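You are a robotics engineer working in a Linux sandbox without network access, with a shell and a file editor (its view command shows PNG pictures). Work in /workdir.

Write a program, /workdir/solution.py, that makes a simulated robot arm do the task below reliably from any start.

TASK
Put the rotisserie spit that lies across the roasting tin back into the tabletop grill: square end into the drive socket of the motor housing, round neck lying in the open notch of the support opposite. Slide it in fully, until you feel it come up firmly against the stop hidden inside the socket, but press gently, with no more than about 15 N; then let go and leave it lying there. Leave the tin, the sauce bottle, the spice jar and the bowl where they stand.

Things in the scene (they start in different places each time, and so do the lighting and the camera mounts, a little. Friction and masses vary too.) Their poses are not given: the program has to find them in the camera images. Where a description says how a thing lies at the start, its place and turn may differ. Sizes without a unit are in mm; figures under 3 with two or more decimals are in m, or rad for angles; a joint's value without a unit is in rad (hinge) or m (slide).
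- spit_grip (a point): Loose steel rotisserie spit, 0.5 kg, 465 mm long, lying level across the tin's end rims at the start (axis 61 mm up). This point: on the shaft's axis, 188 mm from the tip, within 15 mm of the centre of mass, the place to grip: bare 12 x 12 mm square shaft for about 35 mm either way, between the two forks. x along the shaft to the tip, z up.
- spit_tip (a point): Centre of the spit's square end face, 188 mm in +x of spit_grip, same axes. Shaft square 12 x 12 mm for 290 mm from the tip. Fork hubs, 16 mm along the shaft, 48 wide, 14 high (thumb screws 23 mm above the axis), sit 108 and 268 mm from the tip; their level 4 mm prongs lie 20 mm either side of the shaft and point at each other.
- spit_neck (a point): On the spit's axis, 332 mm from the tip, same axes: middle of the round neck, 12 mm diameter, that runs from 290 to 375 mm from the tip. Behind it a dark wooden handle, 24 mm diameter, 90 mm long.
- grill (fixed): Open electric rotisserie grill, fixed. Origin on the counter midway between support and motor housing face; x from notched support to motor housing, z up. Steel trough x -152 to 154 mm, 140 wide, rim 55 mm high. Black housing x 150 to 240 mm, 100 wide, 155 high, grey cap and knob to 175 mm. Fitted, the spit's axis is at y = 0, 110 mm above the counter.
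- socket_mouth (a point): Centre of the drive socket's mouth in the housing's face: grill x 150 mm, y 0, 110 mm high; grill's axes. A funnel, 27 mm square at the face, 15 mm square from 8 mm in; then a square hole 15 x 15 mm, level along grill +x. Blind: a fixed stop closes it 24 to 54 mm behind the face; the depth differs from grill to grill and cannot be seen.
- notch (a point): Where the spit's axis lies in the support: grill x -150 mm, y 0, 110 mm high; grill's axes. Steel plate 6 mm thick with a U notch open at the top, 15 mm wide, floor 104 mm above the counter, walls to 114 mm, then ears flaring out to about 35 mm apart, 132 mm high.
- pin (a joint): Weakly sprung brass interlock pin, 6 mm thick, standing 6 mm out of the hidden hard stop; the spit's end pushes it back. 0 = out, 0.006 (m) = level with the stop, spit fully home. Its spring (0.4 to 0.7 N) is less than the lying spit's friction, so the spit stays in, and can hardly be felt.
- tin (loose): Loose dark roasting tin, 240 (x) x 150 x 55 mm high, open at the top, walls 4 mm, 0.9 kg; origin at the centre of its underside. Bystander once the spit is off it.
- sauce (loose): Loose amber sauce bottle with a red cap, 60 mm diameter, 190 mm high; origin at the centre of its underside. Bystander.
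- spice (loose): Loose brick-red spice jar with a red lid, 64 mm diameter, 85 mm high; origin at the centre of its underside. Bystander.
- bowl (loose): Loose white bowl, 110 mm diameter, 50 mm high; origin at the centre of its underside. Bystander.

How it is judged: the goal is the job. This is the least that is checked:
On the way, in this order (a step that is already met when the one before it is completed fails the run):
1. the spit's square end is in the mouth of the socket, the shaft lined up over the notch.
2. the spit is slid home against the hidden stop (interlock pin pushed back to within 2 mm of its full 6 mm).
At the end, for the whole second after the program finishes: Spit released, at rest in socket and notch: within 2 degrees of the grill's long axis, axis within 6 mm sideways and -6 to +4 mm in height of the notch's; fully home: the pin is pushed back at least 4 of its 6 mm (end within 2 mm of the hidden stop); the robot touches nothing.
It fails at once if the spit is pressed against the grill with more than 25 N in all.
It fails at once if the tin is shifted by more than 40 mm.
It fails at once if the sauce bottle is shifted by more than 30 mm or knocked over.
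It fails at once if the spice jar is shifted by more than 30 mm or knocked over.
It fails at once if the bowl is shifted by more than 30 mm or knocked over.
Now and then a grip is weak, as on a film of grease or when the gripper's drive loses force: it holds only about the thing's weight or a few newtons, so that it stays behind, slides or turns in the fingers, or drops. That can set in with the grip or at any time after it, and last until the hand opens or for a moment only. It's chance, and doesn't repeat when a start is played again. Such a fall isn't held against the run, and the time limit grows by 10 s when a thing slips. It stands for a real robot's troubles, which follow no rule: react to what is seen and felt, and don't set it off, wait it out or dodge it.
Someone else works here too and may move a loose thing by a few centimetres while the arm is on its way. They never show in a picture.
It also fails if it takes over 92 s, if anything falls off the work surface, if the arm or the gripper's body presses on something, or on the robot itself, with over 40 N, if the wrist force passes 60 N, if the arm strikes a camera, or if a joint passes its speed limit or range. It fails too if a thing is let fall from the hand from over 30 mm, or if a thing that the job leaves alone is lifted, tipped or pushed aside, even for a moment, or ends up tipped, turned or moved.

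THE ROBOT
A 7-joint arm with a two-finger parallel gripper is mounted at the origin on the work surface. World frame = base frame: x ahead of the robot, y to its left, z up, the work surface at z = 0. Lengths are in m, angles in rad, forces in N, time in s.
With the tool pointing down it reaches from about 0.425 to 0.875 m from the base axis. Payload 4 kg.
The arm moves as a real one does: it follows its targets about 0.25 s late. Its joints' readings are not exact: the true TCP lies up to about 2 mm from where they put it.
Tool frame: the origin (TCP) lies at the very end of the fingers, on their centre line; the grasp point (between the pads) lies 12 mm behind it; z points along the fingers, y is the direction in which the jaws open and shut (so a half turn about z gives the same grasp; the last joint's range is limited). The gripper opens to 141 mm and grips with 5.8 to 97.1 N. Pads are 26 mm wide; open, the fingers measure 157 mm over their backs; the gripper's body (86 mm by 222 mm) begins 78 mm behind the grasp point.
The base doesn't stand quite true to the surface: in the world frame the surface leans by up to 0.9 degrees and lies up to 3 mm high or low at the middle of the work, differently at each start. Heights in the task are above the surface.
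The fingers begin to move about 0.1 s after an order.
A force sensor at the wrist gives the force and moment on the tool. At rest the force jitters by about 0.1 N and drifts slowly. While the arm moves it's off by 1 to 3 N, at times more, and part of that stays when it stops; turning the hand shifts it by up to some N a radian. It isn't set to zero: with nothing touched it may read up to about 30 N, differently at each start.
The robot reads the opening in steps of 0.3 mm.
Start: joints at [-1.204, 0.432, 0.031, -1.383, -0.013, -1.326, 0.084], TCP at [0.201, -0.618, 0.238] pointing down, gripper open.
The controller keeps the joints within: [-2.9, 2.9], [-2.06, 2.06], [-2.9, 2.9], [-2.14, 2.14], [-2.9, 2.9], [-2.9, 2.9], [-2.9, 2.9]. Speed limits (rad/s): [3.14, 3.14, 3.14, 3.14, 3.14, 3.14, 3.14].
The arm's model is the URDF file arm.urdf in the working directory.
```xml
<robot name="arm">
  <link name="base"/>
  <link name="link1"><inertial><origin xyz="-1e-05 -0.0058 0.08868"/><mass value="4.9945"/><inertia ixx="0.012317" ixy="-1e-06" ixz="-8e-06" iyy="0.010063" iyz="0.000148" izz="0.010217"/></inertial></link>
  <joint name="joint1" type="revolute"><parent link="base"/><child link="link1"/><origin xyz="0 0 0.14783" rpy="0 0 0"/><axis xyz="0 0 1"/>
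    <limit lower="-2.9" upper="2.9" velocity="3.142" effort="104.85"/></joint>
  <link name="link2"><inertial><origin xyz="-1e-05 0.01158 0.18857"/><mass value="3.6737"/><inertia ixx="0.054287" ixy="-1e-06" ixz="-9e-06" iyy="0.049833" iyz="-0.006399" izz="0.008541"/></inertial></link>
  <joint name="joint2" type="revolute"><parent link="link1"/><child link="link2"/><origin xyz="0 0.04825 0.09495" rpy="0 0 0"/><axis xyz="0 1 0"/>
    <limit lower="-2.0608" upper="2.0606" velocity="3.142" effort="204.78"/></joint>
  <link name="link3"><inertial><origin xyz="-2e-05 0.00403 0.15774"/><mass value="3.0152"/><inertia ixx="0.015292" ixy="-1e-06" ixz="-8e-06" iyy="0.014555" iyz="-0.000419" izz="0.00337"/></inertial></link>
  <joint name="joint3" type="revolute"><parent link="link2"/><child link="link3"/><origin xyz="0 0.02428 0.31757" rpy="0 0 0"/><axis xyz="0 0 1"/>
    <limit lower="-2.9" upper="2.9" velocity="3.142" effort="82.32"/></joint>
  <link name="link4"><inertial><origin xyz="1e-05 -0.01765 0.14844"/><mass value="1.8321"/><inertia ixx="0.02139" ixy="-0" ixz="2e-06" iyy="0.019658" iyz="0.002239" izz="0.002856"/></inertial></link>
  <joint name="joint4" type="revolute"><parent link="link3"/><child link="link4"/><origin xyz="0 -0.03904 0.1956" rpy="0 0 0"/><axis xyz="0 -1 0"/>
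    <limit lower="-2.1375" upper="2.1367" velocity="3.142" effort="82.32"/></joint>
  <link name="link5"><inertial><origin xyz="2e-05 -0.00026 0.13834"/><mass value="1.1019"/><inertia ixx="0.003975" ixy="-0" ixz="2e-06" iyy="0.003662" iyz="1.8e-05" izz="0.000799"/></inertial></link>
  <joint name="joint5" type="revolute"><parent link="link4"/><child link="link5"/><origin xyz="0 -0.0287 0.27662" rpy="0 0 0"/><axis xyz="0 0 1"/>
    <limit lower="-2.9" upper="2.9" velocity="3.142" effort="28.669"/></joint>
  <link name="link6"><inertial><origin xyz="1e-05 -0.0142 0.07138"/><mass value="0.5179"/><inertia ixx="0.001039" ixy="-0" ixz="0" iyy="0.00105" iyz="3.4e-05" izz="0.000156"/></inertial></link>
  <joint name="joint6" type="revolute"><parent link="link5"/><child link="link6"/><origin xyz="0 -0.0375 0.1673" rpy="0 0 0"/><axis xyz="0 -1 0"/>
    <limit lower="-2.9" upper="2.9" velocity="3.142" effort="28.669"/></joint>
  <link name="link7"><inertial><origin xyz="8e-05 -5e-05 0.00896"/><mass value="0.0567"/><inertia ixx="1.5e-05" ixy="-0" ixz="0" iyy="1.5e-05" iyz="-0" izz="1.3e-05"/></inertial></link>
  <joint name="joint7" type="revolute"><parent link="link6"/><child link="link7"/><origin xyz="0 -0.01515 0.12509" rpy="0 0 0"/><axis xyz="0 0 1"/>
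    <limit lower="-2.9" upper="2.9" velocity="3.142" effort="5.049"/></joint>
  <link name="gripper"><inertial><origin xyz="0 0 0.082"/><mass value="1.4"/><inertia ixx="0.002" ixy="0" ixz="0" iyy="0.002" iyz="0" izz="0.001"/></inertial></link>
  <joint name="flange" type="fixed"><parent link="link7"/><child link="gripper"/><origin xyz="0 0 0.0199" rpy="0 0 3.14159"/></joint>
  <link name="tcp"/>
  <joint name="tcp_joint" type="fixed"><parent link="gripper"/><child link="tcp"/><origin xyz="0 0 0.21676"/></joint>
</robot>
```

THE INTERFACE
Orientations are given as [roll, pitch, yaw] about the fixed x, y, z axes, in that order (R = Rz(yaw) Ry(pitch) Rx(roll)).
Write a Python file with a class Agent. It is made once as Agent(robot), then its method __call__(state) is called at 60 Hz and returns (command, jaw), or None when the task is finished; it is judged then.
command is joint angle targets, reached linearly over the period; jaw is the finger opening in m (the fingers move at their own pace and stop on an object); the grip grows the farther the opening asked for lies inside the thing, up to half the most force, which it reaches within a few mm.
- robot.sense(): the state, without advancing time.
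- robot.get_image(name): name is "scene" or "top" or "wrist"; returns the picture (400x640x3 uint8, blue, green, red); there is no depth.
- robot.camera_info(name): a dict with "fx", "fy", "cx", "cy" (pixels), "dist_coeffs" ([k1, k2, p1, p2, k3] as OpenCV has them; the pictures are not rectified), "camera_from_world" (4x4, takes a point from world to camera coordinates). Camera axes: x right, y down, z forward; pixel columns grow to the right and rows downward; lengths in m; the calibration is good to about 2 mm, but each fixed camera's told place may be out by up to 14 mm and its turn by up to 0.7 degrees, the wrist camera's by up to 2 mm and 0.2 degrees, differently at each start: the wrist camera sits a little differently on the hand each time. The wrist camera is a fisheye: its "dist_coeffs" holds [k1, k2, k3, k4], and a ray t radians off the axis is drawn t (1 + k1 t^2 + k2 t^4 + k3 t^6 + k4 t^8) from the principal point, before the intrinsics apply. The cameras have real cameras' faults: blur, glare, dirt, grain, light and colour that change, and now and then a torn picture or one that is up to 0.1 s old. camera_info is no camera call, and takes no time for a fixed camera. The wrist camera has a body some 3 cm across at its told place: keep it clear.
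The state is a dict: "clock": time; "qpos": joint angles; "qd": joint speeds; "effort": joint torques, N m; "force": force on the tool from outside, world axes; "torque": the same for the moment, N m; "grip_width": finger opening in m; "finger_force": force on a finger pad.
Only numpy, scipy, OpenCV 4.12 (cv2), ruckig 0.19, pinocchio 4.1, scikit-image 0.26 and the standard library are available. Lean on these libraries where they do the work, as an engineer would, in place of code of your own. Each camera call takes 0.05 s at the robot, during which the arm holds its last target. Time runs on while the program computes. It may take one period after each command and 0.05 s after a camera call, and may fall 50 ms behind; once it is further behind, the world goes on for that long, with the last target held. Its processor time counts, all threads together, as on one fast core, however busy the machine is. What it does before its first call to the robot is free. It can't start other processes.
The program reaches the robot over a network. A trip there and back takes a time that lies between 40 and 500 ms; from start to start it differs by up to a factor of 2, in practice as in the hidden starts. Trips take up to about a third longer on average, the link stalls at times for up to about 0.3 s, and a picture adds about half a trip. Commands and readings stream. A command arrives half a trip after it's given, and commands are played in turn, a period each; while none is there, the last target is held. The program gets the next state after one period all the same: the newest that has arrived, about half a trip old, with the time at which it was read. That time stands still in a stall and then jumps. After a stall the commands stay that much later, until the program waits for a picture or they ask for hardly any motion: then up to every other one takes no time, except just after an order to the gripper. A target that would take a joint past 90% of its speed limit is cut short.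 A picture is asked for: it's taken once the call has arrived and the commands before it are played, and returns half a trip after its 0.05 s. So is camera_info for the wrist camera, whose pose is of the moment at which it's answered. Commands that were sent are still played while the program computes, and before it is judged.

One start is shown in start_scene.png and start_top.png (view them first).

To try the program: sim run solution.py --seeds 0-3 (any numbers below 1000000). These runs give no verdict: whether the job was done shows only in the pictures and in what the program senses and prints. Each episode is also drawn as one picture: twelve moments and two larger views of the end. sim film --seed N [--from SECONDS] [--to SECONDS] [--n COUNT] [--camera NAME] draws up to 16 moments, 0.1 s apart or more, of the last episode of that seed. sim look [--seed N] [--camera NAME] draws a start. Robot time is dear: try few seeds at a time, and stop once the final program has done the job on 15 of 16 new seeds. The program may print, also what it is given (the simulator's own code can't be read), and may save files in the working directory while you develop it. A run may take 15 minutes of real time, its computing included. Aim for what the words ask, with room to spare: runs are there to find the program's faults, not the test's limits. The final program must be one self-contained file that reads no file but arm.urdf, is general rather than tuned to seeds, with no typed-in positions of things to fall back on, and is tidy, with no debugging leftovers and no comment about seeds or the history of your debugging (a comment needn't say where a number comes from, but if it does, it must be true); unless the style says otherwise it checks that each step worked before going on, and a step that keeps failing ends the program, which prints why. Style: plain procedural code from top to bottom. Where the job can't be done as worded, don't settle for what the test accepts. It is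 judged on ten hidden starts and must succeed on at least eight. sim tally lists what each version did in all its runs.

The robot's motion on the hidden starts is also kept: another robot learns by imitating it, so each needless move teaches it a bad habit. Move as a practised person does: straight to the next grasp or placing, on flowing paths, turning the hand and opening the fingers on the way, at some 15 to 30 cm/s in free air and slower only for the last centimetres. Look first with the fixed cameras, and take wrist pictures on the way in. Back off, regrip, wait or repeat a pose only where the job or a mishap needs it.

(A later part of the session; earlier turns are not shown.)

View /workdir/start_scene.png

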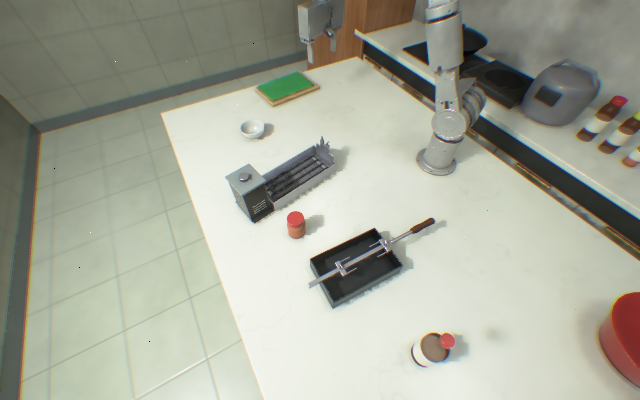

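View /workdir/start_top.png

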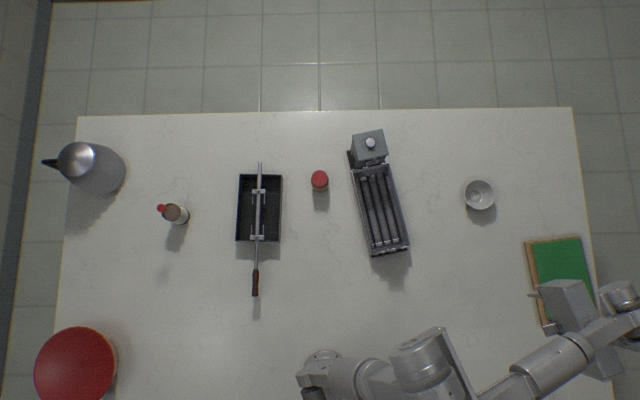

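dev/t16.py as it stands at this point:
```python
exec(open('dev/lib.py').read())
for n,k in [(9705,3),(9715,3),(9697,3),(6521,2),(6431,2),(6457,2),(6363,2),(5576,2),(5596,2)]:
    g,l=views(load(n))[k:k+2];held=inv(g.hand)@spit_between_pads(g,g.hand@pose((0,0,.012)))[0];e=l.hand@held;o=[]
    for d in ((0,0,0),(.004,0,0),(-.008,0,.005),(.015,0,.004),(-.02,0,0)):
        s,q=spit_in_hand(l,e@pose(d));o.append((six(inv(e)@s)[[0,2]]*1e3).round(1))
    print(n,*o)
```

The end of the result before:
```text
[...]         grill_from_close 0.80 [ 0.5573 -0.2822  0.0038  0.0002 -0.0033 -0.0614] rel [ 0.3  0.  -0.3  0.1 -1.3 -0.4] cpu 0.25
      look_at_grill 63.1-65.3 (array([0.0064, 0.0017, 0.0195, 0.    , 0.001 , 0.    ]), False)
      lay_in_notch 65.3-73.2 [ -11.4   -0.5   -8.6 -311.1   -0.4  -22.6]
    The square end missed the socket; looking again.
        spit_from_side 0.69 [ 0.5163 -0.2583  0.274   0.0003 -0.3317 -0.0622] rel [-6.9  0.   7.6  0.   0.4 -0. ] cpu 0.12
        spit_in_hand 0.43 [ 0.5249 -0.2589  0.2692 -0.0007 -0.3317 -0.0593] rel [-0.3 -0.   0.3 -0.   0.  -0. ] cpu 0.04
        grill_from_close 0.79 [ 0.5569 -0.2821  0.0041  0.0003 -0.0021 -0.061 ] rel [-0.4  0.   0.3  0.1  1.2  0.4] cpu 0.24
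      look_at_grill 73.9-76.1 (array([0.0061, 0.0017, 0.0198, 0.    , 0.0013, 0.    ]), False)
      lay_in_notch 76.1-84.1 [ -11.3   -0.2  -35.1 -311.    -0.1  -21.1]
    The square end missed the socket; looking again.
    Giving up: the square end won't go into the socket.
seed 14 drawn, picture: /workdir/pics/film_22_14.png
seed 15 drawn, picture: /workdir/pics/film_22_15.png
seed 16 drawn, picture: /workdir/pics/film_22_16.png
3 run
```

```bash
cd /workdir; python -c "
exec(open('dev/lib.py').read())
R=load(7675);print([(i,p[0],p[2]['clock']) for i,p in enumerate(R['pics'])]);table(R,26,31.5,9)
z=lambda a:cv2.resize(a[20:290,150:500],None,fx=1.8,fy=1.8)
tile([z(R['pics'][k][1]) for k in (5,6)]+[R['pics'][k][1] for k in (7,8,9)]+[z(R['pics'][10][1])],1920)"
```

View /workdir/m.png

```text
[(0, 'top', 0.3333), (1, 'wrist', 5.4667), (2, 'wrist', 7.7833), (3, 'wrist', 12.7667), (4, 'scene', 13.0), (5, 'top', 18.0), (6, 'scene', 18.2583), (7, 'wrist', 22.3333), (8, 'wrist', 24.8167), (9, 'wrist', 33.0083), (10, 'scene', 33.2417), (11, 'wrist', 43.7833), (12, 'scene', 44.0167), (13, 'wrist', 54.4833), (14, 'scene', 54.75), (15, 'wrist', 65.3), (16, 'scene', 65.5667), (17, 'wrist', 76.1333), (18, 'scene', 76.3667)]
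 26.06 [ 532.9 -247.4   77.9] [22.6 -4.2 41.9] [4.6 1.9 1.6] [ 0.055 -0.603  0.04 ] 40.0 39.9 0.0
 26.21 [ 531.9 -247.6   76.4] [13.6 -2.1 24.8] [4.8 2.2 1.3] [ 0.061 -0.58   0.032] 40.0 39.9 0.0
 26.36 [ 531.9 -247.6   76.4] [ 5.9 -0.1 10.6] [4.9 2.5 0.5] [ 0.063 -0.558  0.031] 40.0 39.9 0.0
 26.49 [ 531.9 -247.6   76.4] [2.5 0.4 4.2] [4.9 2.3 1.4] [ 0.068 -0.566  0.039] 40.0 39.9 0.0
 26.66 [ 531.9 -247.6   76.4] [0.9 0.4 1.2] [4.8 2.5 1.5] [ 0.055 -0.562  0.032] 40.0 39.9 0.0
 26.80 [ 531.7 -247.6   75.9] [0.6 0.3 0.9] [5.  2.4 1.8] [ 0.061 -0.567  0.032] 40.0 39.9 0.0
 26.96 [ 531.1 -247.6   74. ] [1.  0.2 2.5] [5.2 2.4 1.9] [ 0.065 -0.566  0.042] 40.0 39.9 0.0
 27.09 [ 530.1 -247.6   71.2] [1.8 0.2 5. ] [5.2 2.3 1.9] [ 0.053 -0.562  0.03 ] 40.0 39.9 0.0
 27.24 [ 529.2 -247.6   68.3] [2.4 0.1 7. ] [5.  2.1 1.9] [ 0.056 -0.565  0.032] 40.0 39.9 0.0
 27.41 [ 528.2 -247.6   65.5] [ 2.7 -0.1  8.2] [5.  2.2 1.9] [ 0.058 -0.563  0.027] 40.0 39.9 0.0
 27.56 [ 527.2 -247.6   62.6] [ 3.  -0.2  9.2] [5.1 2.3 1.9] [ 0.064 -0.554  0.035] 40.0 39.9 0.0
 27.70 [ 526.3 -247.6   59.8] [ 3.2 -0.2  9.6] [4.8 2.4 1.7] [ 0.066 -0.573  0.036] 40.0 39.9 0.0
 27.86 [ 525.3 -247.6   57. ] [ 2.8 -0.1  8.4] [5.2 2.5 1.5] [ 0.054 -0.575  0.05 ] 40.0 39.9 0.0
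 28.00 [ 524.3 -247.6   54.1] [ 2.7 -0.1  8. ] [4.5 2.3 1.7] [ 0.055 -0.552  0.038] 40.0 39.9 0.0
 28.15 [ 523.4 -247.6   51.3] [ 2.6 -0.   7.8] [5.2 2.1 1.6] [ 0.059 -0.577  0.033] 40.0 39.9 0.0
 28.30 [ 522.4 -247.6   48.4] [ 2.6 -0.   7.7] [4.8 2.5 1.9] [ 0.061 -0.559  0.029] 40.0 39.9 0.0
 28.46 [ 521.5 -247.6   45.6] [ 2.5 -0.   7.5] [4.6 2.4 1.8] [ 0.064 -0.561  0.033] 40.0 39.9 0.0
 28.60 [ 520.5 -247.6   42.7] [ 2.6 -0.   7.7] [5.  2.3 1.5] [ 0.067 -0.572  0.037] 40.0 39.9 0.0
 28.74 [ 519.5 -247.6   39.9] [ 2.7 -0.   7.8] [5.1 2.2 2. ] [ 0.055 -0.558  0.038] 40.0 39.9 0.0
 28.90 [ 518.6 -247.6   37.2] [ 2.5 -0.   7.5] [4.7 2.1 1.5] [ 0.058 -0.561  0.034] 40.0 39.9 0.0
 29.06 [ 518.1 -247.6   35.8] [ 2.  -0.   5.9] [4.6 2.1 1.6] [ 0.055 -0.559  0.032] 40.0 39.9 0.0
 29.20 [ 518.1 -247.6   35.6] [ 1.2 -0.   3.5] [4.7 2.6 1.9] [ 0.054 -0.553  0.041] 40.0 39.9 0.0
 29.35 [ 518.1 -247.6   35.6] [ 0.5 -0.   1.5] [4.6 2.3 1.5] [ 0.06  -0.562  0.033] 40.0 39.9 0.0
 29.51 [ 518.1 -247.6   35.6] [ 0.1 -0.   0.5] [4.8 2.2 1.7] [ 0.064 -0.559  0.029] 40.0 39.9 0.0
 29.66 [ 518.1 -247.6   35.6] [ 0.1 -0.   0.2] [4.7 2.4 1.6] [ 0.061 -0.554  0.034] 4.0 39.9 0.0
 29.79 [ 518.1 -247.6   35.6] [ 0.  -0.   0.1] [4.9 2.3 1.7] [ 0.059 -0.563  0.033] 4.0 39.9 0.0
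 29.96 [ 518.1 -247.6   35.6] [ 0. -0.  0.] [4.7 2.1 1.8] [ 0.059 -0.555  0.041] 4.0 27.9 0.0
 30.11 [ 518.1 -247.6   35.6] [ 0.1 -0.8  0. ] [4.8 2.8 0.1] [ 0.125 -0.736  0.146] 4.0 10.8 48.6
 30.25 [ 518.3 -247.6   36.4] [-0.1 -0.7 -0.7] [5.1 2.4 1.5] [ 0.117 -0.611  0.08 ] 4.0 10.8 48.5
 30.38 [ 520.7 -247.6   44.4] [-2.4 -0.7 -8.7] [5.  2.2 1.6] [ 0.085 -0.629  0.1  ] 4.0 10.8 48.5
 30.56 [ 523.2 -247.6   67.5] [ -5.   -0.6 -31.9] [5.5 1.7 1.8] [ 0.045 -0.709  0.182] 4.0 10.8 48.6
 30.71 [ 522.7 -247.6  102.5] [ -6.4  -0.3 -65.2] [ 4.1 -0.9 -5.6] [-0.327 -0.936  0.476] 4.0 10.8 48.6
 30.85 [ 521.3 -247.6  139.9] [ -3.3   0.7 -89.3] [ 4.4  1.7 -5.7] [ 0.073 -0.958 -0.066] 4.0 10.8 48.6
 31.01 [ 519.9 -247.6  177.4] [  0.7   0.1 -96.8] [ 5.9  1.9 -5.8] [ 0.034 -1.107  0.049] 4.0 10.8 48.5
 31.15 [ 519.2 -247.1  211. ] [  0.9  -0.2 -98.5] [ 3.6  2.2 -4.9] [ 0.119 -0.451  0.006] 4.0 10.8 48.6
 31.30 [ 521.7 -244.4  228.5] [ -1.7  -2.6 -79.6] [ 3.7  2.2 -4.7] [ 0.068 -0.566  0.028] 4.0 10.8 48.6
 31.46 [ 526.4 -240.3  235. ] [ -5.9  -5.8 -49.4] [ 5.   1.6 -4.6] [ 0.055 -0.812  0.047] 4.0 10.8 48.6
```

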